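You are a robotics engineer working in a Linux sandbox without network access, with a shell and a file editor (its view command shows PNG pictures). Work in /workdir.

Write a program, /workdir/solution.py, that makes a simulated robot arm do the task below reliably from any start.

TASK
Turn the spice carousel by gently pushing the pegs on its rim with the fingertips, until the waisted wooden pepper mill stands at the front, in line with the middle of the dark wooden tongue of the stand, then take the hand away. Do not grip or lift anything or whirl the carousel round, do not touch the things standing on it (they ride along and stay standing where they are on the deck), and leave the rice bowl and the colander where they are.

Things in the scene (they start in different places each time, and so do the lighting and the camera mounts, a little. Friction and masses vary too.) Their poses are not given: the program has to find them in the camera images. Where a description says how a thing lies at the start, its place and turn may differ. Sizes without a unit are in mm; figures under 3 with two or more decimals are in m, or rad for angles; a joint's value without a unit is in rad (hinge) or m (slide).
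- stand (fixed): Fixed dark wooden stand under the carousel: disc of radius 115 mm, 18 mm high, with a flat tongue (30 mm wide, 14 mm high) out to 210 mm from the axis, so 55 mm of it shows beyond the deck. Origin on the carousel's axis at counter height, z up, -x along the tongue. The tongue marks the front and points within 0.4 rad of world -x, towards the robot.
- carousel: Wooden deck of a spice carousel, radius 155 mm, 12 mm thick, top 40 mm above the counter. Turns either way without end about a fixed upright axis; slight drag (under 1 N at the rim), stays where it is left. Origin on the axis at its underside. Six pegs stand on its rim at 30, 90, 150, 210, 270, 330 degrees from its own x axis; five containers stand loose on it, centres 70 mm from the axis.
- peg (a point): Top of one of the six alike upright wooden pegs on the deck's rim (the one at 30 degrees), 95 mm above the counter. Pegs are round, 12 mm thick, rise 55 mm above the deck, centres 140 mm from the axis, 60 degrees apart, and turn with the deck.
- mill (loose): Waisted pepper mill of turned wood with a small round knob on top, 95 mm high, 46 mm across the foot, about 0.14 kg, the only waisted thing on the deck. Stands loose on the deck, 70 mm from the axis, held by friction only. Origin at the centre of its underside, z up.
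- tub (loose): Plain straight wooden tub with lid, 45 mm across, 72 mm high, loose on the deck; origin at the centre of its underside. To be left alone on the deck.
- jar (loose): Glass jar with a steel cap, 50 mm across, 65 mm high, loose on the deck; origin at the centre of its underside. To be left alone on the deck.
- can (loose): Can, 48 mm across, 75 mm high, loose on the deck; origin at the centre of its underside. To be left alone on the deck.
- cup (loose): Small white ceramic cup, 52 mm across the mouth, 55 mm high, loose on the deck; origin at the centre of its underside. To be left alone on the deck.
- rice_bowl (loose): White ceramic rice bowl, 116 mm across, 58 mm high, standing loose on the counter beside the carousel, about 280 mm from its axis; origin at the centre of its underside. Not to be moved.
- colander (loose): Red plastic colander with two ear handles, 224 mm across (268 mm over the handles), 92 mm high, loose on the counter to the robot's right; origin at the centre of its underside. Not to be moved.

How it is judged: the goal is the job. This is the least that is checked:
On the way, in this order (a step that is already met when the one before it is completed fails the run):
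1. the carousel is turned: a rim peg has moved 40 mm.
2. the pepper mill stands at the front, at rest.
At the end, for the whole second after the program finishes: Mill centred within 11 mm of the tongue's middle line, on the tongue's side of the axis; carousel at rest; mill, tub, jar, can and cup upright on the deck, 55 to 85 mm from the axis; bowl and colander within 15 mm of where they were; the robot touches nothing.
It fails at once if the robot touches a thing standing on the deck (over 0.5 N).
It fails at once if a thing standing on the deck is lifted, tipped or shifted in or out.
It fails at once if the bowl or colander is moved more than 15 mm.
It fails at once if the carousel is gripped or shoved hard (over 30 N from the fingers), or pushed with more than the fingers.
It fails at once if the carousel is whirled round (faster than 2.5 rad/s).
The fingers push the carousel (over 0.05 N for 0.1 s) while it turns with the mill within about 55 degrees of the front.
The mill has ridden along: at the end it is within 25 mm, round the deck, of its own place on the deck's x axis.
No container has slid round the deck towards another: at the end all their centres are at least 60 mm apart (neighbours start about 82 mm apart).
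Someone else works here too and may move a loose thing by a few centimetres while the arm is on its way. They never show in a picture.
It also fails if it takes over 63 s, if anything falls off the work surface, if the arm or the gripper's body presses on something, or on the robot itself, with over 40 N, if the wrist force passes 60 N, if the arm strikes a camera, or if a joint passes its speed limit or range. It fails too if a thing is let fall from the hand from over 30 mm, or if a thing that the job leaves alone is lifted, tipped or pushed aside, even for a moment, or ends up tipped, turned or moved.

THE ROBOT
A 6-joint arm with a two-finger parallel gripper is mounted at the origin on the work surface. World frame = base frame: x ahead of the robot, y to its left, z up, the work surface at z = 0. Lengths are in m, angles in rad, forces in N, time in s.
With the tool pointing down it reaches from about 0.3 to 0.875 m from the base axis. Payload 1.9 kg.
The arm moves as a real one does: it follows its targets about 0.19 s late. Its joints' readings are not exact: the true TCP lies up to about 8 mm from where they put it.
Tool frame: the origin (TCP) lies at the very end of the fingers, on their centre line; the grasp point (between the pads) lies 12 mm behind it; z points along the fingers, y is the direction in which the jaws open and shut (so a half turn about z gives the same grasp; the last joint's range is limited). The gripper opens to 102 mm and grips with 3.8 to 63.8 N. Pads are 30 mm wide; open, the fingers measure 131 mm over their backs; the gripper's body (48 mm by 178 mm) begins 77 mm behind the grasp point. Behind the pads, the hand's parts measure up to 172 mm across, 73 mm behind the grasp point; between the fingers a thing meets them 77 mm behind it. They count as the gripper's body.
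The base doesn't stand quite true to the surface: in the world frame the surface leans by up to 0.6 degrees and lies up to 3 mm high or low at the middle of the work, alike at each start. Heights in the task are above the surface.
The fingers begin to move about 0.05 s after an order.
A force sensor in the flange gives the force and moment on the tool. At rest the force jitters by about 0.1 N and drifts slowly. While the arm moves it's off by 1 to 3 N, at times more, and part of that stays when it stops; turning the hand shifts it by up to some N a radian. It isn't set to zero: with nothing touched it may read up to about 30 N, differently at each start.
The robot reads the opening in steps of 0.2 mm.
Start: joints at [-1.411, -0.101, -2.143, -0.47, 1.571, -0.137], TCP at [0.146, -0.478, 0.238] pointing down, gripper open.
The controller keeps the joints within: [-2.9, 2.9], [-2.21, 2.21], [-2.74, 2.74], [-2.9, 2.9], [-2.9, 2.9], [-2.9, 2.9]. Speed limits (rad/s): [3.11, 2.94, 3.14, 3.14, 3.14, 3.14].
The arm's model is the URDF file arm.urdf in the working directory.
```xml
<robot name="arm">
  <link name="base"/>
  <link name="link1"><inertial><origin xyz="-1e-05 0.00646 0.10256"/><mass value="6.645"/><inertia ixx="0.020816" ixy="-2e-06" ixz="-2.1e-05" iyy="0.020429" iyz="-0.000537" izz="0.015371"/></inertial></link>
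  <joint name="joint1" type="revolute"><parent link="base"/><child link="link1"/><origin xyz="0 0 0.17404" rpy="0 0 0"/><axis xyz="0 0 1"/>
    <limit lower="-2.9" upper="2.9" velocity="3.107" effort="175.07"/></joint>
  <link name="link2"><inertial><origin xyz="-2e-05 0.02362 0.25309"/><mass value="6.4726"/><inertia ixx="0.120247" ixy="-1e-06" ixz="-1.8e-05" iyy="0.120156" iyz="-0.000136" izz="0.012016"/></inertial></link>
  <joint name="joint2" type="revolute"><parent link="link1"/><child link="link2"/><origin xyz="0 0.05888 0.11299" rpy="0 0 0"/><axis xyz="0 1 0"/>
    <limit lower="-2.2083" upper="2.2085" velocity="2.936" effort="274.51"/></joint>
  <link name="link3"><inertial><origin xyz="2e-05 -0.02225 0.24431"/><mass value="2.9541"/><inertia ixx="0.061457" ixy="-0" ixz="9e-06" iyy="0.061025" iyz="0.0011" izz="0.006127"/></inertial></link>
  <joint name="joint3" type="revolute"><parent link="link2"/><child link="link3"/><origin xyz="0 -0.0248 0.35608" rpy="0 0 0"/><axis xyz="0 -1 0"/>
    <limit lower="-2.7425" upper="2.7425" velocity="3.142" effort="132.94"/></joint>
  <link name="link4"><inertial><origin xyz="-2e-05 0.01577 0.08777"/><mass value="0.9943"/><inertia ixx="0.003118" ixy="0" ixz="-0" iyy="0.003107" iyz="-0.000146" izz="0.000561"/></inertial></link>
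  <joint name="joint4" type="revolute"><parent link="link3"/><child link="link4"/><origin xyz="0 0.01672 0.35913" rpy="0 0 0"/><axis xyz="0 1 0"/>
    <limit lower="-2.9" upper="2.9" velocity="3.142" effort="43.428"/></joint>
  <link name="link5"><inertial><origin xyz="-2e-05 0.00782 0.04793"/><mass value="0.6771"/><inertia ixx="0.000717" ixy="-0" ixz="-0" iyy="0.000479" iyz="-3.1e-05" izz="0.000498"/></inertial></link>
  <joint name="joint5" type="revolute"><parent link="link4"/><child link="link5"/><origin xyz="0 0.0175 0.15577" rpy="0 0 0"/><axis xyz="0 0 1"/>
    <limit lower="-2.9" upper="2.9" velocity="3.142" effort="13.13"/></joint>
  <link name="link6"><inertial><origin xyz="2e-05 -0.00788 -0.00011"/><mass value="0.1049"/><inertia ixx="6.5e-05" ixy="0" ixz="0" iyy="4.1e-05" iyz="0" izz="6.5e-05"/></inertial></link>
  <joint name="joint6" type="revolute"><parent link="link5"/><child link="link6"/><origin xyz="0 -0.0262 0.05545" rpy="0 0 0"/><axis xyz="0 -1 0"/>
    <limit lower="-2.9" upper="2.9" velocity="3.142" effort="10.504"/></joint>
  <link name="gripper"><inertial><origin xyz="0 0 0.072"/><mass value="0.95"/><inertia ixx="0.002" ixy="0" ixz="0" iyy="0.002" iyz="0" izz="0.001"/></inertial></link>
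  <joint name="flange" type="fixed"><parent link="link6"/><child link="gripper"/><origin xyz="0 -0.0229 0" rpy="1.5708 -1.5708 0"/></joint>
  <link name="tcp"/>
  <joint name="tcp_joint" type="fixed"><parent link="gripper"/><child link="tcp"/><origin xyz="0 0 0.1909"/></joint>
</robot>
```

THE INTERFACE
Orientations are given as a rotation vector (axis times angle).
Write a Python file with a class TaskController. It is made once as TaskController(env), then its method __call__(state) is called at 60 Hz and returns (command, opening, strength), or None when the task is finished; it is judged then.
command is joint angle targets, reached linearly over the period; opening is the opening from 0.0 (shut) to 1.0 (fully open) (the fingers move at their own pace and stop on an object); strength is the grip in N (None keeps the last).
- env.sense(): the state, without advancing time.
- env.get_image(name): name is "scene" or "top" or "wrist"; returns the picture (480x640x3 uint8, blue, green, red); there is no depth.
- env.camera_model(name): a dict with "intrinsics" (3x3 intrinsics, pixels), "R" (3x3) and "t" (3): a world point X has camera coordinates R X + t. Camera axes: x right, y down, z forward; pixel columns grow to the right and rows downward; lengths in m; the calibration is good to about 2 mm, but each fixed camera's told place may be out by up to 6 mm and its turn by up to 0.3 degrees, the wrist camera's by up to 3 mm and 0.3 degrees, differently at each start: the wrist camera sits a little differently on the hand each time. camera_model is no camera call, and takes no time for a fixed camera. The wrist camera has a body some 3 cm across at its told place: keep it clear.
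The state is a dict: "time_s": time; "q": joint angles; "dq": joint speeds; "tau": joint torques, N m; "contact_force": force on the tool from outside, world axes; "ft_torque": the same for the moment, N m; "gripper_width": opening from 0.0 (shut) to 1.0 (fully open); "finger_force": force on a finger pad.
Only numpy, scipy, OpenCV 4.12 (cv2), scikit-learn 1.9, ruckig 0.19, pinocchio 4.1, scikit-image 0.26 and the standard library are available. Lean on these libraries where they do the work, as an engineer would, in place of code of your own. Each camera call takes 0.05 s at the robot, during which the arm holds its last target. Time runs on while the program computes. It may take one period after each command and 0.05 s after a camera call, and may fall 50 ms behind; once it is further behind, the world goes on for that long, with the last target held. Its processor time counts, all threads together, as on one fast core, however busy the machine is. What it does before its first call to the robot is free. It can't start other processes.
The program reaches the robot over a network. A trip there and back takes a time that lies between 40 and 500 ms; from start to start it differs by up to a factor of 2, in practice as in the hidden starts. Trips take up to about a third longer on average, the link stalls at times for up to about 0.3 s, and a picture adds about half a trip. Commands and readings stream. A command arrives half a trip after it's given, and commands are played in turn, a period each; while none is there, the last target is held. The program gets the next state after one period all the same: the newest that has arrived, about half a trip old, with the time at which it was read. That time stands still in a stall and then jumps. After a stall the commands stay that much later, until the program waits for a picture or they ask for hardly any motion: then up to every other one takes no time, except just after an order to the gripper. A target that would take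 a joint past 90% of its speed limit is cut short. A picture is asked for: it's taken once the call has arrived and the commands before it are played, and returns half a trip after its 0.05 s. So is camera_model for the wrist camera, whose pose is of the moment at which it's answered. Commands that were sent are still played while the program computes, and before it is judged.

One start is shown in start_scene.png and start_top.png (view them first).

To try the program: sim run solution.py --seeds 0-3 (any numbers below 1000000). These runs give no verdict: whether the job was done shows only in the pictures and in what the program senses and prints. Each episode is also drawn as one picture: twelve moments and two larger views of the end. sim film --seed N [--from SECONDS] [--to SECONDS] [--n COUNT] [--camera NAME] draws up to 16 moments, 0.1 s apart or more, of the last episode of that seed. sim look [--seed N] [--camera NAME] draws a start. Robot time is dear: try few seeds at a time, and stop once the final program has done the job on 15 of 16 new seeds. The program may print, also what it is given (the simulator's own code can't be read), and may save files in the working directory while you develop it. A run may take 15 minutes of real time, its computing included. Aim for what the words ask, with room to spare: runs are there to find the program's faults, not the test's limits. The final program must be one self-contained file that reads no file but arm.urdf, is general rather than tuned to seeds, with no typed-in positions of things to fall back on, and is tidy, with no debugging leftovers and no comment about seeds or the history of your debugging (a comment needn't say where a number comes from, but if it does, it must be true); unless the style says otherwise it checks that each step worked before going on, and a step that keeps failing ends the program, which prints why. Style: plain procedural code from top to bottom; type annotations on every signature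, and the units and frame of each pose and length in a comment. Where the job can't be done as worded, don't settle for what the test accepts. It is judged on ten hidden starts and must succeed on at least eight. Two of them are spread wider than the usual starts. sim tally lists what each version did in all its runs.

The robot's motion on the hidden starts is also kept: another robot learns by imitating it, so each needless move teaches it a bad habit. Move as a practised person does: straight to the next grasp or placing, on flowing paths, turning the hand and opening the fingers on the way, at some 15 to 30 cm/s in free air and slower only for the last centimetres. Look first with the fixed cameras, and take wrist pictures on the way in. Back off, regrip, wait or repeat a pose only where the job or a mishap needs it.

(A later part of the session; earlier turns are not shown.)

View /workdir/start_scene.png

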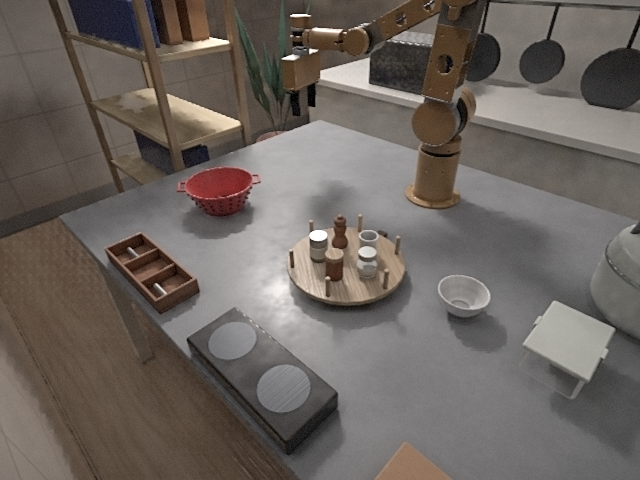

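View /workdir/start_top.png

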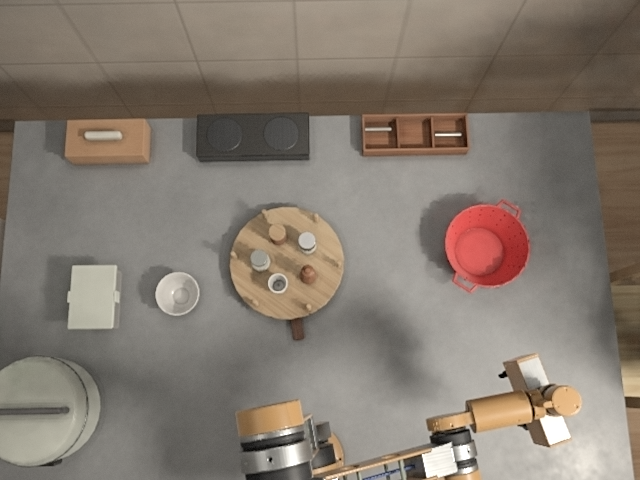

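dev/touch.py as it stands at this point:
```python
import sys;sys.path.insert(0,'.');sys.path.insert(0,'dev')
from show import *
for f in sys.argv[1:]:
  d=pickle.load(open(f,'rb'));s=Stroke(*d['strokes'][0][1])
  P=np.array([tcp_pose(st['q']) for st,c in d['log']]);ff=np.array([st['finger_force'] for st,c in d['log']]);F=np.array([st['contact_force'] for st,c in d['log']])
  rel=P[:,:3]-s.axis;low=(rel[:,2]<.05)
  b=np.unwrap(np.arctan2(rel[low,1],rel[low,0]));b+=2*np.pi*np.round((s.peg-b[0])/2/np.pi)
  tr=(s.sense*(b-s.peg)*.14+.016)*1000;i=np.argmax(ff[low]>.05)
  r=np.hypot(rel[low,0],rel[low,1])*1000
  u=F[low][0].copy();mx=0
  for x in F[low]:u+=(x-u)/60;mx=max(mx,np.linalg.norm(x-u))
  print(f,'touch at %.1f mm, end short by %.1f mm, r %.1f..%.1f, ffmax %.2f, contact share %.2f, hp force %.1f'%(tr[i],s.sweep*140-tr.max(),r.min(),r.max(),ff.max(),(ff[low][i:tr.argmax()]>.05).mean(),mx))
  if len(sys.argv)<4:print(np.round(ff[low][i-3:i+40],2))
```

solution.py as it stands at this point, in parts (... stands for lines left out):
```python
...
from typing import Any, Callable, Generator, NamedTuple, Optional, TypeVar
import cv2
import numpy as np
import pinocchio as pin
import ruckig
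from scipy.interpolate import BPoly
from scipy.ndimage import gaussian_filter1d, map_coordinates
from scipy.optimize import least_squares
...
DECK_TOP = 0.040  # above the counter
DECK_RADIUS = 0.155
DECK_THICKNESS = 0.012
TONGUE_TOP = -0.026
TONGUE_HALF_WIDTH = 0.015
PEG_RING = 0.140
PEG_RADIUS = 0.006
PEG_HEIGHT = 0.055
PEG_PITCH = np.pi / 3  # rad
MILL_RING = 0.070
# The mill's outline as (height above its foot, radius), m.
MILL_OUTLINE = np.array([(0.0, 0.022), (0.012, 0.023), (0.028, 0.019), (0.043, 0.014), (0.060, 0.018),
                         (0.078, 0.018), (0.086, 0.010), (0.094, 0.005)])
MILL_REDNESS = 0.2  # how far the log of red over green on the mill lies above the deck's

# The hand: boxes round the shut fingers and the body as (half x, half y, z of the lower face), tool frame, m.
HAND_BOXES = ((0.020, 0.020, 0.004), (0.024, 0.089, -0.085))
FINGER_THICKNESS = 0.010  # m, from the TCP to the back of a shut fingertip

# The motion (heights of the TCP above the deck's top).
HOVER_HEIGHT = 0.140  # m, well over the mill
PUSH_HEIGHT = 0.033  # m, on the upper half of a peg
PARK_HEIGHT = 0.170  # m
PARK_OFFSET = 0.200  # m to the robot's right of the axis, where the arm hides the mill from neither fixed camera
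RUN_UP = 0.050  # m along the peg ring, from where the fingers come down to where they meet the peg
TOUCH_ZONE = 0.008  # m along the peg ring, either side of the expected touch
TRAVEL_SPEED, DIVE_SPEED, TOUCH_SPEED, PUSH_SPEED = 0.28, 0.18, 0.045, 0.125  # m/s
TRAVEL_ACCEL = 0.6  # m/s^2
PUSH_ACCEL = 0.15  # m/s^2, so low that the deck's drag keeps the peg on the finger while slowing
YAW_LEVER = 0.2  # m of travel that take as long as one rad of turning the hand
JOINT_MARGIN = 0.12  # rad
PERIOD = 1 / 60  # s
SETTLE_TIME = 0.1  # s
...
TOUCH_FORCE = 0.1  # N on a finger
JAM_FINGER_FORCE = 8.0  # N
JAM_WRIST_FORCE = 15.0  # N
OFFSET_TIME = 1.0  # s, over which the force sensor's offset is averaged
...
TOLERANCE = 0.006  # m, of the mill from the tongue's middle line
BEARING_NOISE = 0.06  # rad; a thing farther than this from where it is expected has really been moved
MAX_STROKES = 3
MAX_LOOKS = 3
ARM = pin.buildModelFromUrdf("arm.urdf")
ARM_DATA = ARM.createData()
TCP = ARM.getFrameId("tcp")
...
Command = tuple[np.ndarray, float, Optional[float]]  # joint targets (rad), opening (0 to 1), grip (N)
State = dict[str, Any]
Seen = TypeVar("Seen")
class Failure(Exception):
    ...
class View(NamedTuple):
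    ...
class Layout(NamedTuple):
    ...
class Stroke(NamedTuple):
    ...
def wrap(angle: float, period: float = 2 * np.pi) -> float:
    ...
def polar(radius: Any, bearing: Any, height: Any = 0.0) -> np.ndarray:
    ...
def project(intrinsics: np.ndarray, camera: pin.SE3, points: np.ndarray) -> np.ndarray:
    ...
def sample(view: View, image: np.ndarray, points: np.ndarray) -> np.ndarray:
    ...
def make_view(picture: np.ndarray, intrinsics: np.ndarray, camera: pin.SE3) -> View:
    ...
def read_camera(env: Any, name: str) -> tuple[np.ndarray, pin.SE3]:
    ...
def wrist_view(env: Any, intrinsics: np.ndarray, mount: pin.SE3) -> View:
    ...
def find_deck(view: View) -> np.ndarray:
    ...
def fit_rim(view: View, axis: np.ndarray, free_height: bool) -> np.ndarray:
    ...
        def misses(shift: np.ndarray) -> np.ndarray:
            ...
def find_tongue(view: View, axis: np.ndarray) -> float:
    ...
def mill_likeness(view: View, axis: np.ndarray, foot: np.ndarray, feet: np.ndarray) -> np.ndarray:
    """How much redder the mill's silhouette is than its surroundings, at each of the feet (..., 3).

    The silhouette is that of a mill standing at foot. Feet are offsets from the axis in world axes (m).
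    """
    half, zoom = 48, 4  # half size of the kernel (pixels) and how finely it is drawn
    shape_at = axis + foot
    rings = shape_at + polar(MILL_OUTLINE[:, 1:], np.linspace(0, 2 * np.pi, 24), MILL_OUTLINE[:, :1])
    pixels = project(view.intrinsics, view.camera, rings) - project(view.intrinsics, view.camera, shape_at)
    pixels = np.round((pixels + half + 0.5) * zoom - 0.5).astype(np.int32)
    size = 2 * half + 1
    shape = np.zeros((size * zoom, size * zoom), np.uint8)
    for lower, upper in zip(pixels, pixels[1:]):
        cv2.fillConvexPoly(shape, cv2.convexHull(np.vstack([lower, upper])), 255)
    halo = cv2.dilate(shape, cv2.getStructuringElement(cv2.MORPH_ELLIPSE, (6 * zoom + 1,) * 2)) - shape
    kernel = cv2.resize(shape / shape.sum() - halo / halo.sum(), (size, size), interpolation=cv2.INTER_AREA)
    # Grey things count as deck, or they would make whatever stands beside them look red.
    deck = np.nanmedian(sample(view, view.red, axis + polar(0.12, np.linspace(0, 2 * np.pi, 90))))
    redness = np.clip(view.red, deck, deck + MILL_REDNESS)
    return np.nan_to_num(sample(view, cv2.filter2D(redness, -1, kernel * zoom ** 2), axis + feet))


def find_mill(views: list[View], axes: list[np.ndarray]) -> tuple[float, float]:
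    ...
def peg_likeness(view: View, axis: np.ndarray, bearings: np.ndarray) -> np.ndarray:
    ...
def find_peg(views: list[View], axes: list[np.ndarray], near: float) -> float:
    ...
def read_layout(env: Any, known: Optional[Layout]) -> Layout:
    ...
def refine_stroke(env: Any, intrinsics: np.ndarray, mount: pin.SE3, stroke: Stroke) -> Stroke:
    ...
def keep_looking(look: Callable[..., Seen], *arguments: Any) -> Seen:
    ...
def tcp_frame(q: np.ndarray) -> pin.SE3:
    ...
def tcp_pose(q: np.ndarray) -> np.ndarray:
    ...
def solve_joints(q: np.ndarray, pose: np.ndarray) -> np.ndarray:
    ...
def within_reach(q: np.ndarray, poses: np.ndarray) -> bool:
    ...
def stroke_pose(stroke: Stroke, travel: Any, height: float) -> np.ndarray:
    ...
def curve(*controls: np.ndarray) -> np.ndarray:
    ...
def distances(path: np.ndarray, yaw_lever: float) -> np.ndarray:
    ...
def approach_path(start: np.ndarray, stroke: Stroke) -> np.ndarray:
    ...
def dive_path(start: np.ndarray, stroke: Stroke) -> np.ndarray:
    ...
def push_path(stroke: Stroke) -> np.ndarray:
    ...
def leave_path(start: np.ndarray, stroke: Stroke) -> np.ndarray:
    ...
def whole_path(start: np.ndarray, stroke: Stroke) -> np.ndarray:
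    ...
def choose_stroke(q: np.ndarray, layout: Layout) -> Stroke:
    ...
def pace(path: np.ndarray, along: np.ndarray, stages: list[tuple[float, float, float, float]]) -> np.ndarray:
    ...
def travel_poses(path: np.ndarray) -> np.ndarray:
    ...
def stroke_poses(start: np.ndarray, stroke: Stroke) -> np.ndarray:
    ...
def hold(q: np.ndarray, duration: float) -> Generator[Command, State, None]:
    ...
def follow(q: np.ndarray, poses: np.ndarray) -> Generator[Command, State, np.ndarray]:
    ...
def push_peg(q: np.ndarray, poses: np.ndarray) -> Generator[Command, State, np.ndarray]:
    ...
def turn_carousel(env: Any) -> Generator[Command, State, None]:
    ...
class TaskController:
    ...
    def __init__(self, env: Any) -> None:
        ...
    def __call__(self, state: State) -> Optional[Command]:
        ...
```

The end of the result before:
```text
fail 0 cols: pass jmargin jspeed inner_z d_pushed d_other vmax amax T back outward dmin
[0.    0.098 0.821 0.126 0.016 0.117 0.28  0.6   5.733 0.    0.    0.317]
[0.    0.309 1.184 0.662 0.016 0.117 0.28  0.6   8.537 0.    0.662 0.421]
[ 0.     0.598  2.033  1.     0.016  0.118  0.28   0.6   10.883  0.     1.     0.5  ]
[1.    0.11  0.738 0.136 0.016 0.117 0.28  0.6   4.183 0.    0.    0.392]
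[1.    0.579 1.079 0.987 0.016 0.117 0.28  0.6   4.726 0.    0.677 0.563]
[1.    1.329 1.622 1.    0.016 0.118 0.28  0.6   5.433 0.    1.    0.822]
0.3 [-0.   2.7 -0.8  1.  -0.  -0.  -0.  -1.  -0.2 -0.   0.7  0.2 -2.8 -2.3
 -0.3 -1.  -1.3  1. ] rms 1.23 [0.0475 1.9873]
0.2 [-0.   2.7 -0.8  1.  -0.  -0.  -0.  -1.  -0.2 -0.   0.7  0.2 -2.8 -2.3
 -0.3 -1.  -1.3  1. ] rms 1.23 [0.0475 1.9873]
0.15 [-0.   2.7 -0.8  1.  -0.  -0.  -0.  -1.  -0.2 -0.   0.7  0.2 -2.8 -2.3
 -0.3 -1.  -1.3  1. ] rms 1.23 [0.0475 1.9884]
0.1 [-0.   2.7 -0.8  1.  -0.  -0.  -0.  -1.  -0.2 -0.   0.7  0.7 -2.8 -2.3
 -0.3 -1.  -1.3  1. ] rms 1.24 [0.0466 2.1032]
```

```bash
cd /workdir; python3 - <<'E'
s=open('solution.py').read()
s=s.replace("MILL_REDNESS = 0.2  # how far the log of red over green on the mill lies above the deck's","MAX_REDNESS = 0.2  # log of red over green above the deck's; anything redder counts no more than this").replace("MILL_REDNESS","MAX_REDNESS")
open('solution.py','w').write(s)
E
cat > dev/f_over.py <<'E'

_sp=stroke_poses;_n=[]
def stroke_poses(a,s):
    _n.append(1);return _sp(a,s._replace(sweep=s.sweep+.17) if len(_n)==1 else s)
E
cat > dev/f_moved.py <<'E'

_rl=read_layout
def read_layout(e,k):
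    L=_rl(e,k);d=.25*np.sign(wrap(L.front-L.mill));return L._replace(mill=L.mill+d,peg=L.peg+d) if k is None else L
E
cat > dev/f_jam.py <<'E'

_sp=stroke_poses;_n=[]
def stroke_poses(a,s):
    global JAM_FINGER_FORCE
    _n.append(1);JAM_FINGER_FORCE=.2 if len(_n)==1 else 8.;return _sp(a,s)
E
i=12; for f in over moved jam; do cat solution.py dev/wrap.py dev/f_$f.py > dev/fault_$f.py; sim run dev/fault_$f.py --seeds $i; i=$((i+1)); done
```

```text
seed 12: ran (16.4 s, 0.33 s of it while the program computed)
  peaks (forces smoothed over 0.04 s; joint_speed as a share of its limit): {'wrist_N': 1.47, 'joint_speed': 0.34}
  printed:
    t 3.92 refine d_axis [ 1.9 -9.8  2.8] d_peg 0.0 sweep 72 sense -1 peg -92 twist 180
    The mill stands -10.8 mm from the tongue's middle line.
    t 11.14 refine d_axis [ 3.1 -6.5  2.9] d_peg 0.0 sweep 9 sense 1 peg -113 twist 180
    The mill stands +0.5 mm from the tongue's middle line.
    saved 6
seed 12 drawn, picture: /workdir/pics/film_19_12.png
1 run
seed 13: ran (9.66 s, 0.49 s of it while the program computed)
  peaks (forces smoothed over 0.04 s; joint_speed as a share of its limit): {'wrist_N': 1.4, 'joint_speed': 0.35}
  printed:
    t 3.43 refine d_axis [ 1.  -6.9  3.1] d_peg 14.0 sweep 40 sense -1 peg -120 twist 0
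    The mill stands -0.2 mm from the tongue's middle line.
    saved 7
seed 13 drawn, picture: /workdir/pics/film_20_13.png
1 run
seed 14: ran (16.64 s, 0.39 s of it while the program computed)
  peaks (forces smoothed over 0.04 s; joint_speed as a share of its limit): {'wrist_N': 1.53, 'joint_speed': 0.44}
  printed:
    t 3.66 refine d_axis [ 7.8 -8.6  2.9] d_peg 0.0 sweep 119 sense 1 peg -133 twist 0
    The fingers met something firm: backing off.
    The mill stands -143.4 mm from the tongue's middle line.
    t 9.06 refine d_axis [ 6.4 -8.3  2. ] d_peg 0.0 sweep 116 sense 1 peg -129 twist 0
    The mill stands +1.9 mm from the tongue's middle line.
    saved 8
seed 14 drawn, picture: /workdir/pics/film_21_14.png
1 run
```

View /workdir/pics/film_21_14.png

```bash
cd /workdir; python3 dev/touch.py runs/r_00[6-8].pkl; awk 'length>120' solution.py; cat solution.py
```

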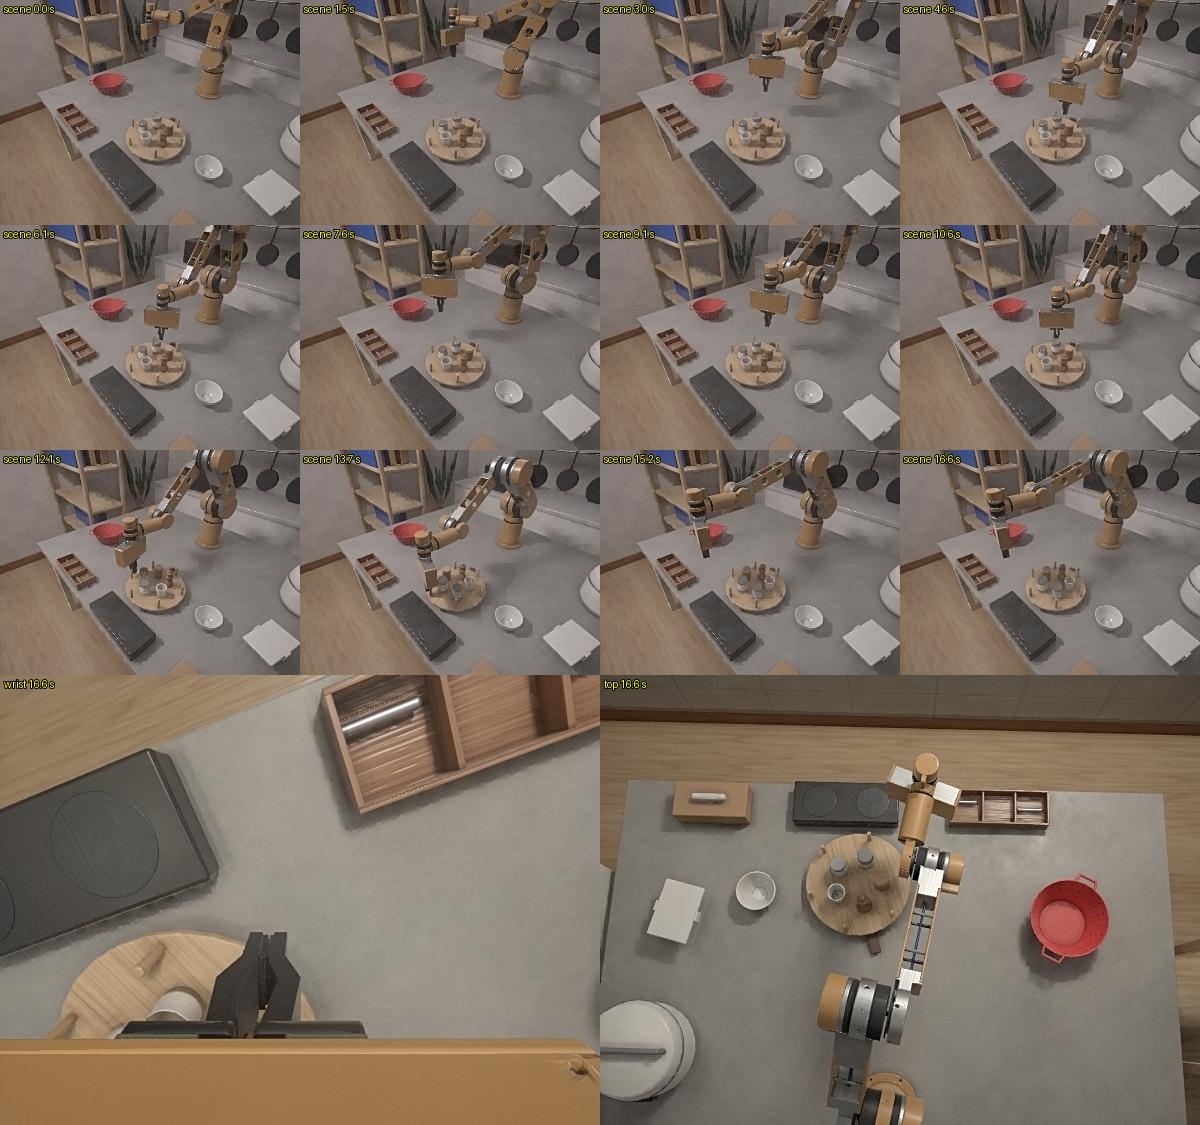

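```text
runs/r_006.pkl touch at 1.2 mm, end short by -23.2 mm, r 136.0..141.5, ffmax 1.17, contact share 1.00, hp force 3.7
runs/r_007.pkl touch at -0.1 mm, end short by 0.4 mm, r 137.6..141.0, ffmax 0.47, contact share 0.97, hp force 3.0
runs/r_008.pkl touch at -4.0 mm, end short by 0.8 mm, r 137.7..141.6, ffmax 0.60, contact share 0.72, hp force 2.5
"""Turn the spice carousel by a rim peg until the pepper mill stands over the stand's tongue.

The fixed cameras find the deck, the tongue and the mill. The shut fingers go to a gap between two
pegs, where one wrist picture places the deck and its pegs relative to the hand. The back of a
fingertip then leads one peg round in a single stroke, the hand leaves, and the fixed cameras check.

Lengths are in m, angles in rad, times in s, forces in N. Points are in the world frame unless a
comment says otherwise. A "pose" is (x, y, z, yaw) of the TCP in the world frame with the tool
pointing down; yaw is the heading of the tool's x axis. A "bearing" is an angle about the carousel's
axis, counted from world +x towards +y. An "axis" is the centre of the deck's top face.
"""
from typing import Any, Callable, Generator, NamedTuple, Optional, TypeVar

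import cv2
import numpy as np
import pinocchio as pin
import ruckig
from scipy.interpolate import BPoly
from scipy.ndimage import gaussian_filter1d, map_coordinates
from scipy.optimize import least_squares

# The carousel (m; radii from its axis, heights above the deck's top unless said otherwise).
DECK_TOP = 0.040  # above the counter
DECK_RADIUS = 0.155
DECK_THICKNESS = 0.012
TONGUE_TOP = -0.026
TONGUE_HALF_WIDTH = 0.015
PEG_RING = 0.140
PEG_RADIUS = 0.006
PEG_HEIGHT = 0.055
PEG_PITCH = np.pi / 3  # rad
MILL_RING = 0.070
# The mill's outline as (height above its foot, radius), m.
MILL_OUTLINE = np.array([(0.0, 0.022), (0.012, 0.023), (0.028, 0.019), (0.043, 0.014), (0.060, 0.018),
                         (0.078, 0.018), (0.086, 0.010), (0.094, 0.005)])
MAX_REDNESS = 0.2  # log of red over green above the deck's; anything redder counts no more than this

# The hand: boxes round the shut fingers and the body as (half x, half y, z of the lower face), tool frame, m.
HAND_BOXES = ((0.020, 0.020, 0.004), (0.024, 0.089, -0.085))
FINGER_THICKNESS = 0.010  # m, from the TCP to the back of a shut fingertip

# The motion (heights of the TCP above the deck's top).
HOVER_HEIGHT = 0.140  # m, well over the mill
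PUSH_HEIGHT = 0.033  # m, on the upper half of a peg
PARK_HEIGHT = 0.170  # m
PARK_OFFSET = 0.200  # m to the robot's right of the axis, where the arm hides the mill from neither fixed camera
RUN_UP = 0.050  # m along the peg ring, from where the fingers come down to where they meet the peg
TOUCH_ZONE = 0.008  # m along the peg ring, either side of the expected touch
TRAVEL_SPEED, DIVE_SPEED, TOUCH_SPEED, PUSH_SPEED = 0.28, 0.18, 0.045, 0.125  # m/s
TRAVEL_ACCEL = 0.6  # m/s^2
PUSH_ACCEL = 0.15  # m/s^2, so low that the deck's drag keeps the peg on the finger while slowing
YAW_LEVER = 0.2  # m of travel that take as long as one rad of turning the hand
JOINT_MARGIN = 0.12  # rad
PERIOD = 1 / 60  # s
SETTLE_TIME = 0.1  # s

# Feeling.
TOUCH_FORCE = 0.1  # N on a finger
JAM_FINGER_FORCE = 8.0  # N
JAM_WRIST_FORCE = 15.0  # N
OFFSET_TIME = 1.0  # s, over which the force sensor's offset is averaged

# Checking.
TOLERANCE = 0.006  # m, of the mill from the tongue's middle line
BEARING_NOISE = 0.06  # rad; a thing farther than this from where it is expected has really been moved
MAX_STROKES = 3
MAX_LOOKS = 3

ARM = pin.buildModelFromUrdf("arm.urdf")
ARM_DATA = ARM.createData()
TCP = ARM.getFrameId("tcp")
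cv2.setNumThreads(1)

Command = tuple[np.ndarray, float, Optional[float]]  # joint targets (rad), opening (0 to 1), grip (N)
State = dict[str, Any]
Seen = TypeVar("Seen")


class Failure(Exception):
    """A step did not work; the message says why."""


class View(NamedTuple):
    """One picture with its camera. The maps are NaN where the robot's own hand is in the way."""
    intrinsics: np.ndarray  # 3x3, pixels
    camera: pin.SE3  # camera frame in the world frame, m
    light: np.ndarray  # log brightness
    wood: np.ndarray  # red minus blue: high on the deck, near zero on the counter
    red: np.ndarray  # log of red over green: the mill and the tongue stand out


class Layout(NamedTuple):
    """The carousel as seen by the fixed cameras."""
    axes: list[np.ndarray]  # the axis as each camera (top, scene) places it, world frame, m
    front: float  # bearing of the tongue, rad
    mill: float  # bearing of the mill, rad
    mill_ring: float  # distance of the mill from the axis, m
    peg: float  # bearing of one of the pegs, rad


class Stroke(NamedTuple):
    """One push of one peg."""
    axis: np.ndarray  # world frame, m
    peg: float  # bearing of the peg before the push, rad
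    sense: float  # +1 anticlockwise, -1 clockwise, seen from above
    sweep: float  # angle to turn through, rad
    twist: float  # the hand's yaw minus its bearing, a multiple of pi, rad


# ---------------------------------------------------------------- geometry

def wrap(angle: float, period: float = 2 * np.pi) -> float:
    """The equivalent angle (rad) nearest to zero."""
    return (angle + period / 2) % period - period / 2


def polar(radius: Any, bearing: Any, height: Any = 0.0) -> np.ndarray:
    """Offsets (..., 3) from the axis in world axes (m); the arguments broadcast."""
    return np.stack(np.broadcast_arrays(radius * np.cos(bearing), radius * np.sin(bearing), height), axis=-1)


def project(intrinsics: np.ndarray, camera: pin.SE3, points: np.ndarray) -> np.ndarray:
    """Pixels (..., 2) of points (..., 3), given in m in the same frame as the camera's pose."""
    rays = (points - camera.translation) @ camera.rotation @ intrinsics.T
    return rays[..., :2] / rays[..., 2:]


def sample(view: View, image: np.ndarray, points: np.ndarray) -> np.ndarray:
    """Values of one of the view's maps at world points (..., 3; m); NaN outside the picture."""
    pixels = project(view.intrinsics, view.camera, points)
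    return map_coordinates(image, [pixels[..., 1], pixels[..., 0]], order=1, cval=np.nan)


# ---------------------------------------------------------------- seeing

def make_view(picture: np.ndarray, intrinsics: np.ndarray, camera: pin.SE3) -> View:
    """Colour maps of a picture taken from a camera pose (world frame, m)."""
    blue, green, red = cv2.split(picture.astype(np.float32) + 8.0)
    return View(intrinsics, camera, np.log(blue + green + red), red - blue, np.log(red / green))


def read_camera(env: Any, name: str) -> tuple[np.ndarray, pin.SE3]:
    """A camera's intrinsics (pixels) and its pose in the world frame (m)."""
    model = env.camera_model(name)
    return np.array(model["intrinsics"]), pin.SE3(np.array(model["R"]), np.array(model["t"])).inverse()


def wrist_view(env: Any, intrinsics: np.ndarray, mount: pin.SE3) -> View:
    """A wrist picture with the hand blanked out; mount is the camera's pose in the tool frame (m)."""
    picture = env.get_image("wrist")
    view = make_view(picture, intrinsics, tcp_frame(env.sense()["q"]) * mount)
    hand = np.zeros(picture.shape[:2], np.uint8)
    for half_x, half_y, low in HAND_BOXES:
        corners = np.array([(x, y, z) for x in (-half_x, half_x) for y in (-half_y, half_y) for z in (low, -0.1)])
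        cv2.fillConvexPoly(hand, cv2.convexHull(project(intrinsics, mount, corners).astype(np.int32)), 1)
    for image in (view.light, view.wood, view.red):
        image[hand > 0] = np.nan
    return view


def find_deck(view: View) -> np.ndarray:
    """Rough axis (world frame, m): the middle of the best deck-sized wooden disc within the arm's reach."""
    cell = 0.005  # m
    x, y = np.meshgrid(np.arange(0.15, 1.0, cell), np.arange(-0.6, 0.6, cell))
    grid = np.stack([x, y, np.full_like(x, DECK_TOP)], axis=-1)
    wood = np.nan_to_num(sample(view, view.wood, grid))
    wood = np.clip(wood - np.median(wood), 0, 30)
    span = np.arange(-38, 39) * cell
    beyond = np.hypot(*np.meshgrid(span, span)) - DECK_RADIUS
    inside, outside = (beyond > -0.03) & (beyond < 0), (beyond > 0) & (beyond < 0.03)
    score = cv2.filter2D(wood, -1, inside / inside.sum() - outside / outside.sum(), borderType=cv2.BORDER_CONSTANT)
    return grid.reshape(-1, 3)[score.argmax()]


def fit_rim(view: View, axis: np.ndarray, free_height: bool) -> np.ndarray:
    """Axis (world frame, m) refined on the deck's outline; only a near camera can tell its height."""
    bearings = np.linspace(-np.pi, np.pi, 120, endpoint=False)
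    eye = view.camera.translation
    free = 3 if free_height else 2
    for reach in (0.030, 0.008):  # m, searched either side of the expected rim
        offsets = np.arange(-reach, reach, 0.0005)
        # Where the camera sees the deck's shaded side, the wood colour fades halfway down it.
        drop = np.where(polar(1.0, bearings) @ (eye - axis) > DECK_RADIUS, -DECK_THICKNESS / 2, 0.0)
        points = axis + polar(DECK_RADIUS + offsets, bearings[:, None], drop[:, None])
        fall = -gaussian_filter1d(sample(view, view.wood, points), 3.0, axis=1, order=1, mode="nearest")
        fall = np.nan_to_num(fall)
        seen = fall.max(axis=1) > 0.4 * np.percentile(fall.max(axis=1), 85)
        if seen.sum() < 25:
            raise Failure("the deck's rim is not in sight")
        # Of the strong edges along a spoke the rim is the outermost.
        peaks = (fall[:, 1:-1] > fall[:, :-2]) & (fall[:, 1:-1] >= fall[:, 2:])
        peaks &= fall[:, 1:-1] > 0.6 * fall.max(axis=1, keepdims=True)
        seen &= peaks.any(axis=1)
        rays = points[seen, len(offsets) - 2 - peaks[seen, ::-1].argmax(axis=1)] - eye

        def misses(shift: np.ndarray) -> np.ndarray:
            """Distances (m) of the edge points from the rim of a deck moved by shift (m)."""
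            moved = axis + np.pad(shift, (0, 3 - free))
            hits = eye + rays * ((moved[2] + drop[seen] - eye[2]) / rays[:, 2])[:, None]
            return np.linalg.norm((hits - moved)[:, :2], axis=1) - DECK_RADIUS

        fit = least_squares(misses, np.zeros(free), loss="cauchy", f_scale=reach / 10, x_scale=0.01)
        axis = axis + np.pad(fit.x, (0, 3 - free))
    if (np.abs(fit.fun) < 0.002).sum() < 25:
        raise Failure("the outline in the picture is not the deck's")
    return axis


def find_tongue(view: View, axis: np.ndarray) -> float:
    """Bearing (rad) of the tongue: a strip redder than the counter on both sides of it."""
    bearings = np.pi + np.arange(-0.8, 0.8, 0.002)
    along = np.linspace(0.170, 0.203, 12)[:, None, None]  # m from the axis
    across = TONGUE_HALF_WIDTH * np.linspace(-1.95, 1.95, 40)  # m from the middle line
    points = axis + polar(along, bearings, TONGUE_TOP) + polar(across[:, None], bearings + np.pi / 2)
    profile = sample(view, view.red, points).mean(axis=0)
    strip = np.abs(across) < TONGUE_HALF_WIDTH
    score = np.nan_to_num(profile[strip].mean(axis=0) - profile[~strip].mean(axis=0))
    if score.max() < 0.04:
        raise Failure("the tongue is not in sight")
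    crest = np.clip(score - 0.7 * score.max(), 0, None)
    return float(np.average(bearings, weights=crest))


def mill_likeness(view: View, axis: np.ndarray, foot: np.ndarray, feet: np.ndarray) -> np.ndarray:
    """How much redder the mill's silhouette is than its surroundings, at each of the feet (..., 3).

    The silhouette is that of a mill standing at foot. Feet are offsets from the axis in world axes (m).
    """
    half, zoom = 48, 4  # half size of the kernel (pixels) and how finely it is drawn
    shape_at = axis + foot
    rings = shape_at + polar(MILL_OUTLINE[:, 1:], np.linspace(0, 2 * np.pi, 24), MILL_OUTLINE[:, :1])
    pixels = project(view.intrinsics, view.camera, rings) - project(view.intrinsics, view.camera, shape_at)
    pixels = np.round((pixels + half + 0.5) * zoom - 0.5).astype(np.int32)
    size = 2 * half + 1
    shape = np.zeros((size * zoom, size * zoom), np.uint8)
    for lower, upper in zip(pixels, pixels[1:]):
        cv2.fillConvexPoly(shape, cv2.convexHull(np.vstack([lower, upper])), 255)
    halo = cv2.dilate(shape, cv2.getStructuringElement(cv2.MORPH_ELLIPSE, (6 * zoom + 1,) * 2)) - shape
    kernel = cv2.resize(shape / shape.sum() - halo / halo.sum(), (size, size), interpolation=cv2.INTER_AREA)
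    # Grey things count as deck, or they would make whatever stands beside them look red.
    deck = np.nanmedian(sample(view, view.red, axis + polar(0.12, np.linspace(0, 2 * np.pi, 90))))
    redness = np.clip(view.red, deck, deck + MAX_REDNESS)
    return np.nan_to_num(sample(view, cv2.filter2D(redness, -1, kernel * zoom ** 2), axis + feet))


def find_mill(views: list[View], axes: list[np.ndarray]) -> tuple[float, float]:
    """The mill's bearing (rad) and distance from the axis (m), from the top and the scene view."""
    bearings, radii = np.meshgrid(np.arange(-np.pi, np.pi, 0.005), MILL_RING + np.arange(-0.02, 0.02, 0.001))
    feet = polar(radii, bearings)
    # Picking it out leans on the top view, where nothing hides it and the tub shows only its pale lid.
    top, scene = (mill_likeness(view, axis, np.zeros(3), feet) for view, axis in zip(views, axes))
    score = 0.75 * top + 0.25 * scene
    foot = feet.reshape(-1, 3)[score.argmax()]
    apart = np.linalg.norm(feet - foot, axis=-1)  # m
    if score.max() < max(0.02, 1.15 * score[apart > 0.05].max()):
        raise Failure("the mill cannot be told from the other things on the deck")
    # Placing it uses both views alike, with the silhouette drawn where it was found.
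    near = apart < 0.012
    best = np.argmax(sum(mill_likeness(view, axis, foot, feet[near]) for view, axis in zip(views, axes)))
    return float(bearings[near][best]), float(radii[near][best])


def peg_likeness(view: View, axis: np.ndarray, bearings: np.ndarray) -> np.ndarray:
    """How strong the picture's edges are along six upright pegs, for each bearing (rad) of the first."""
    heights = np.linspace(0.15, 1.0, 12)[:, None, None] * PEG_HEIGHT
    rods = axis + polar(PEG_RING, bearings + PEG_PITCH * np.arange(6)[:, None], heights)
    sight = rods - view.camera.translation
    side = polar(1.0, np.arctan2(sight[..., 1], sight[..., 0]) + np.pi / 2)
    step = 1.2 * np.linalg.norm(sight, axis=-1, keepdims=True) / view.intrinsics[0, 0]  # m, about a pixel
    edges = [np.abs(sample(view, view.light, rods + sign * side * (PEG_RADIUS + step))
                    - sample(view, view.light, rods + sign * side * (PEG_RADIUS - step))) for sign in (-1, 1)]
    edges = np.clip(edges, 0, 0.4)
    return np.nanmean((edges[0] * edges[1]) ** (1 / 3), axis=(0, 1))  # a peg has an edge on both sides


def find_peg(views: list[View], axes: list[np.ndarray], near: float) -> float:
    """Bearing (rad) of the peg nearest to the bearing near, from all views together."""
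    bearings = near + np.linspace(-0.5, 0.5, 240, endpoint=False) * PEG_PITCH
    score = np.mean([peg_likeness(view, axis, bearings) for view, axis in zip(views, axes)], axis=0)
    score = gaussian_filter1d(score, 1.5, mode="wrap")
    if not score.max() > 1.3 * np.median(score):
        raise Failure("the pegs are not in sight")
    return float(bearings[score.argmax()])


def read_layout(env: Any, known: Optional[Layout]) -> Layout:
    """One look with both fixed cameras. The stand is fixed, so what is known of it is kept."""
    views = [make_view(env.get_image(name), *read_camera(env, name)) for name in ("top", "scene")]
    if known is None:
        rough = find_deck(views[0])
        axes = [fit_rim(view, rough, False) for view in views]
        front = find_tongue(views[0], axes[0])
    else:
        axes, front = known.axes, known.front
    mill, mill_ring = find_mill(views, axes)
    peg = find_peg(views, axes, mill + PEG_PITCH / 2)
    # The mill's own place is midway between two pegs, and six pegs give a sharper bearing than it does.
    if abs(peg - PEG_PITCH / 2 - mill) < BEARING_NOISE:
        mill = peg - PEG_PITCH / 2
    return Layout(axes, front, mill, mill_ring, peg)


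def refine_stroke(env: Any, intrinsics: np.ndarray, mount: pin.SE3, stroke: Stroke) -> Stroke:
    """The stroke corrected by a wrist picture, which shares the errors of the arm's own readings."""
    view = wrist_view(env, intrinsics, mount)
    axis = fit_rim(view, stroke.axis, True)
    if np.linalg.norm(axis - stroke.axis) > 0.035:
        raise Failure("the wrist camera and the fixed cameras disagree on where the deck is")
    try:
        peg = find_peg([view], [axis], stroke.peg)
    except Failure:  # in flat light the pegs blend into the deck: the fixed cameras' bearing stands
        peg = stroke.peg
    turned = peg - stroke.peg if abs(peg - stroke.peg) > BEARING_NOISE else 0.0  # by someone else, rad
    return stroke._replace(axis=axis, peg=peg, sweep=max(stroke.sweep - stroke.sense * turned, 0.0))


def keep_looking(look: Callable[..., Seen], *arguments: Any) -> Seen:
    """The result of a look, which is tried a few times before its failure counts."""
    for _ in range(MAX_LOOKS - 1):
        try:
            return look(*arguments)
        except Failure as failure:
            print(f"Looking again: {failure}.")
    return look(*arguments)


# ---------------------------------------------------------------- planning

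def tcp_frame(q: np.ndarray) -> pin.SE3:
    """The tool frame in the world frame (m) for joint angles q (rad)."""
    pin.framesForwardKinematics(ARM, ARM_DATA, np.asarray(q))
    return ARM_DATA.oMf[TCP].copy()


def tcp_pose(q: np.ndarray) -> np.ndarray:
    """The pose for joint angles q (rad). With the tool down, the first and last joint set the yaw."""
    return np.append(tcp_frame(q).translation, q[0] - q[5])


def solve_joints(q: np.ndarray, pose: np.ndarray) -> np.ndarray:
    """Joint angles (rad) for a pose, on the same branch as the nearby angles q."""
    goal = pin.SE3(pin.rpy.rpyToMatrix(np.pi, 0.0, pose[3]), pose[:3].copy())
    for _ in range(12):
        error = pin.log6(tcp_frame(q).actInv(goal)).vector
        if np.abs(error).max() < 1e-5:
            return q
        q = q + np.linalg.solve(pin.computeFrameJacobian(ARM, ARM_DATA, q, TCP), error)
    raise Failure("a pose is out of the arm's reach")


def within_reach(q: np.ndarray, poses: np.ndarray) -> bool:
    """Whether the arm can pass from joint angles q (rad) through the poses, clear of its limits."""
    bounds = np.maximum(ARM.upperPositionLimit - JOINT_MARGIN, np.abs(q) + 0.01)
    for pose in poses:
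        try:
            q = solve_joints(q, pose)
        except Failure:
            return False
        elbow_straight = abs(q[2]) < 0.5
        if elbow_straight or (np.abs(q) > bounds).any():
            return False
    return True


def stroke_pose(stroke: Stroke, travel: Any, height: float) -> np.ndarray:
    """Poses with a finger's back square to the peg ring, travel (m along the ring) past the first touch."""
    bearing = stroke.peg + stroke.sense * (np.asarray(travel) - FINGER_THICKNESS - PEG_RADIUS) / PEG_RING
    yaw = (bearing + stroke.twist)[..., None]
    return np.concatenate([stroke.axis + polar(PEG_RING, bearing, height), yaw], axis=-1)


def curve(*controls: np.ndarray) -> np.ndarray:
    """Poses along the Bezier curve with these control poses."""
    return BPoly(np.array(controls)[:, None], [0.0, 1.0])(np.linspace(0.0, 1.0, 100))


def distances(path: np.ndarray, yaw_lever: float) -> np.ndarray:
    """Distance (m) along a path of poses, one rad of yaw counting as at least yaw_lever (m)."""
    steps = np.diff(path, axis=0)
    return np.append(0.0, np.cumsum(np.maximum(np.linalg.norm(steps[:, :3], axis=1), yaw_lever * np.abs(steps[:, 3]))))


def approach_path(start: np.ndarray, stroke: Stroke) -> np.ndarray:
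    """Poses from the start pose straight to above the gap behind the peg."""
    return curve(start, stroke_pose(stroke, -RUN_UP, HOVER_HEIGHT))


def dive_path(start: np.ndarray, stroke: Stroke) -> np.ndarray:
    """Poses down into the gap, curving on to the peg ring just short of the peg."""
    return curve(start, stroke_pose(stroke, -RUN_UP, HOVER_HEIGHT / 2), stroke_pose(stroke, -RUN_UP, PUSH_HEIGHT),
                 stroke_pose(stroke, -RUN_UP * 0.7, PUSH_HEIGHT), stroke_pose(stroke, -TOUCH_ZONE, PUSH_HEIGHT))


def push_path(stroke: Stroke) -> np.ndarray:
    """Poses round the peg ring until the mill is at the front."""
    return stroke_pose(stroke, np.linspace(-TOUCH_ZONE, stroke.sweep * PEG_RING, 200), PUSH_HEIGHT)


def leave_path(start: np.ndarray, stroke: Stroke) -> np.ndarray:
    """Poses back off the peg, up out of the gap and away to the right of the carousel."""
    outward = start[:3] - stroke.axis
    back = 0.015 * stroke.sense * np.array([outward[1], -outward[0], 0.0, 0.0]) / PEG_RING
    up = np.array([0.0, 0.0, PARK_HEIGHT - outward[2], 0.0])
    right = polar(1.0, np.arctan2(stroke.axis[1], stroke.axis[0]) - np.pi / 2)  # as seen from the robot's base
    aside = np.append(right * (PARK_OFFSET - outward @ right), 0.0)
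    return curve(start, start + back + 0.1 * up, start + back + up, start + back + up, start + up + aside)


def whole_path(start: np.ndarray, stroke: Stroke) -> np.ndarray:
    """All poses of a stroke, from the start pose until the hand is away again."""
    approach, push = approach_path(start, stroke), push_path(stroke)
    return np.vstack([approach, dive_path(approach[-1], stroke), push, leave_path(push[-1], stroke)])


def choose_stroke(q: np.ndarray, layout: Layout) -> Stroke:
    """The peg and the way round of the hand that need the least travel from joint angles q (rad)."""
    turn = wrap(layout.front - layout.mill)
    axis, start = np.mean(layout.axes, axis=0), tcp_pose(q)
    for sweep in (abs(turn), abs(turn) / 2):  # half the turn, if the arm cannot do it all in one stroke
        strokes = [Stroke(axis, wrap(layout.peg + index * PEG_PITCH), np.copysign(1.0, turn), sweep, half_turns * np.pi)
                   for index in range(6) for half_turns in range(-2, 3)]
        paths = [whole_path(start, stroke) for stroke in strokes]
        for index in np.argsort([distances(path, YAW_LEVER)[-1] for path in paths]):
            if within_reach(q, paths[index][9::10]):
                return strokes[index]
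    raise Failure("no peg can be led round within the arm's reach")


def pace(path: np.ndarray, along: np.ndarray, stages: list[tuple[float, float, float, float]]) -> np.ndarray:
    """One pose per period along a path, whose poses lie at the distances along (m).

    Each stage is (distance at its end in m, top speed in m/s, speed at its end in m/s, acceleration in m/s^2).
    """
    planner, goal, now = ruckig.Ruckig(1, PERIOD), ruckig.InputParameter(1), ruckig.OutputParameter(1)
    goal.current_position, reached = [0.0], []
    for end, top_speed, end_speed, accel in stages:
        goal.target_position, goal.target_velocity = [end], [end_speed]
        goal.max_velocity, goal.max_acceleration, goal.max_jerk = [top_speed], [accel], [6 * accel]
        result = ruckig.Result.Working
        while result == ruckig.Result.Working:
            result = planner.update(goal, now)
            now.pass_to_input(goal)
            reached.append(now.new_position[0])
    return np.column_stack([np.interp(reached, along, column) for column in path.T])


def travel_poses(path: np.ndarray) -> np.ndarray:
    """One pose per period for a move through free air, from rest to rest."""
    along = distances(path, YAW_LEVER)
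    return pace(path, along, [(along[-1], TRAVEL_SPEED, 0.0, TRAVEL_ACCEL)])


def stroke_poses(start: np.ndarray, stroke: Stroke) -> np.ndarray:
    """One pose per period from the start pose: dive, meet the peg slowly, lead it round and ease to rest."""
    dive = dive_path(start, stroke)
    path = np.vstack([dive, push_path(stroke)[1:]])
    along = distances(path, 0.0)
    dive_end = along[len(dive) - 1]
    if along[-1] - dive_end < 4 * TOUCH_ZONE:  # a small correction stays slow throughout
        stages = [(dive_end - TOUCH_ZONE, DIVE_SPEED, TOUCH_SPEED, TRAVEL_ACCEL),
                  (along[-1], TOUCH_SPEED, 0.0, PUSH_ACCEL)]
    else:
        stages = [(dive_end, DIVE_SPEED, TOUCH_SPEED, TRAVEL_ACCEL),
                  (dive_end + 2 * TOUCH_ZONE, TOUCH_SPEED, TOUCH_SPEED, PUSH_ACCEL),
                  (along[-1], PUSH_SPEED, 0.0, PUSH_ACCEL)]
    return pace(path, along, stages)


# ---------------------------------------------------------------- acting

def hold(q: np.ndarray, duration: float) -> Generator[Command, State, None]:
    """Keep the joint targets q (rad) for a duration (s), while the arm catches up with them."""
    for _ in range(round(duration / PERIOD)):
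        yield q, 0.0, None


def follow(q: np.ndarray, poses: np.ndarray) -> Generator[Command, State, np.ndarray]:
    """Play one pose per period with the fingers shut; returns the last joint targets (rad)."""
    for pose in poses:
        q = solve_joints(q, pose)
        yield q, 0.0, None
    return q


def push_peg(q: np.ndarray, poses: np.ndarray) -> Generator[Command, State, np.ndarray]:
    """Like follow, but feels for the peg, and retraces its last half second if it meets something firm."""
    offset = None  # the force sensor's slowly wandering reading in free air, world axes, N
    touched = False
    for index, pose in enumerate(poses):
        q = solve_joints(q, pose)
        state = yield q, 0.0, None
        force = np.array(state["contact_force"])
        offset = force if offset is None else offset + (force - offset) * PERIOD / OFFSET_TIME
        touched = touched or state["finger_force"] > TOUCH_FORCE
        if state["finger_force"] > JAM_FINGER_FORCE or np.linalg.norm(force - offset) > JAM_WRIST_FORCE:
            print("The fingers met something firm: backing off.")
            return (yield from follow(q, poses[index::-1][:round(0.5 / PERIOD)]))
    if not touched:
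        print("The fingers did not feel the peg.")
    return q


def turn_carousel(env: Any) -> Generator[Command, State, None]:
    """The whole job: look, push, take the hand away, check, and push again only if the check asks for it."""
    q = np.array(env.sense()["q"])
    intrinsics, camera = read_camera(env, "wrist")
    mount = tcp_frame(q).actInv(camera)  # wrist camera in the tool frame, m
    layout = keep_looking(read_layout, env, None)
    for _ in range(MAX_STROKES):
        stroke = choose_stroke(q, layout)
        q = yield from follow(q, travel_poses(approach_path(tcp_pose(q), stroke)))
        yield from hold(q, SETTLE_TIME)
        if env.sense()["gripper_width"] > 0.05:
            raise Failure("the fingers did not shut")
        stroke = keep_looking(refine_stroke, env, intrinsics, mount, stroke)
        q = yield from push_peg(q, stroke_poses(tcp_pose(q), stroke))
        q = yield from follow(q, travel_poses(leave_path(tcp_pose(q), stroke)))
        layout = keep_looking(read_layout, env, layout)
        miss = layout.mill_ring * wrap(layout.mill - layout.front)  # m round the deck
        print(f"The mill stands {miss * 1000:+.1f} mm from the tongue's middle line.")
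        if abs(miss) < TOLERANCE:
            return
    raise Failure(f"the mill is not at the front after {MAX_STROKES} pushes")


class TaskController:
    """Feeds the robot's states to the job and hands back its commands."""

    def __init__(self, env: Any) -> None:
        self.job = turn_carousel(env)
        self.started = False

    def __call__(self, state: State) -> Optional[Command]:
        try:
            command = self.job.send(state if self.started else None)
        except StopIteration:
            return None
        except Failure as failure:
            print(f"Giving up: {failure}.")
            return None
        self.started = True
        return command
```

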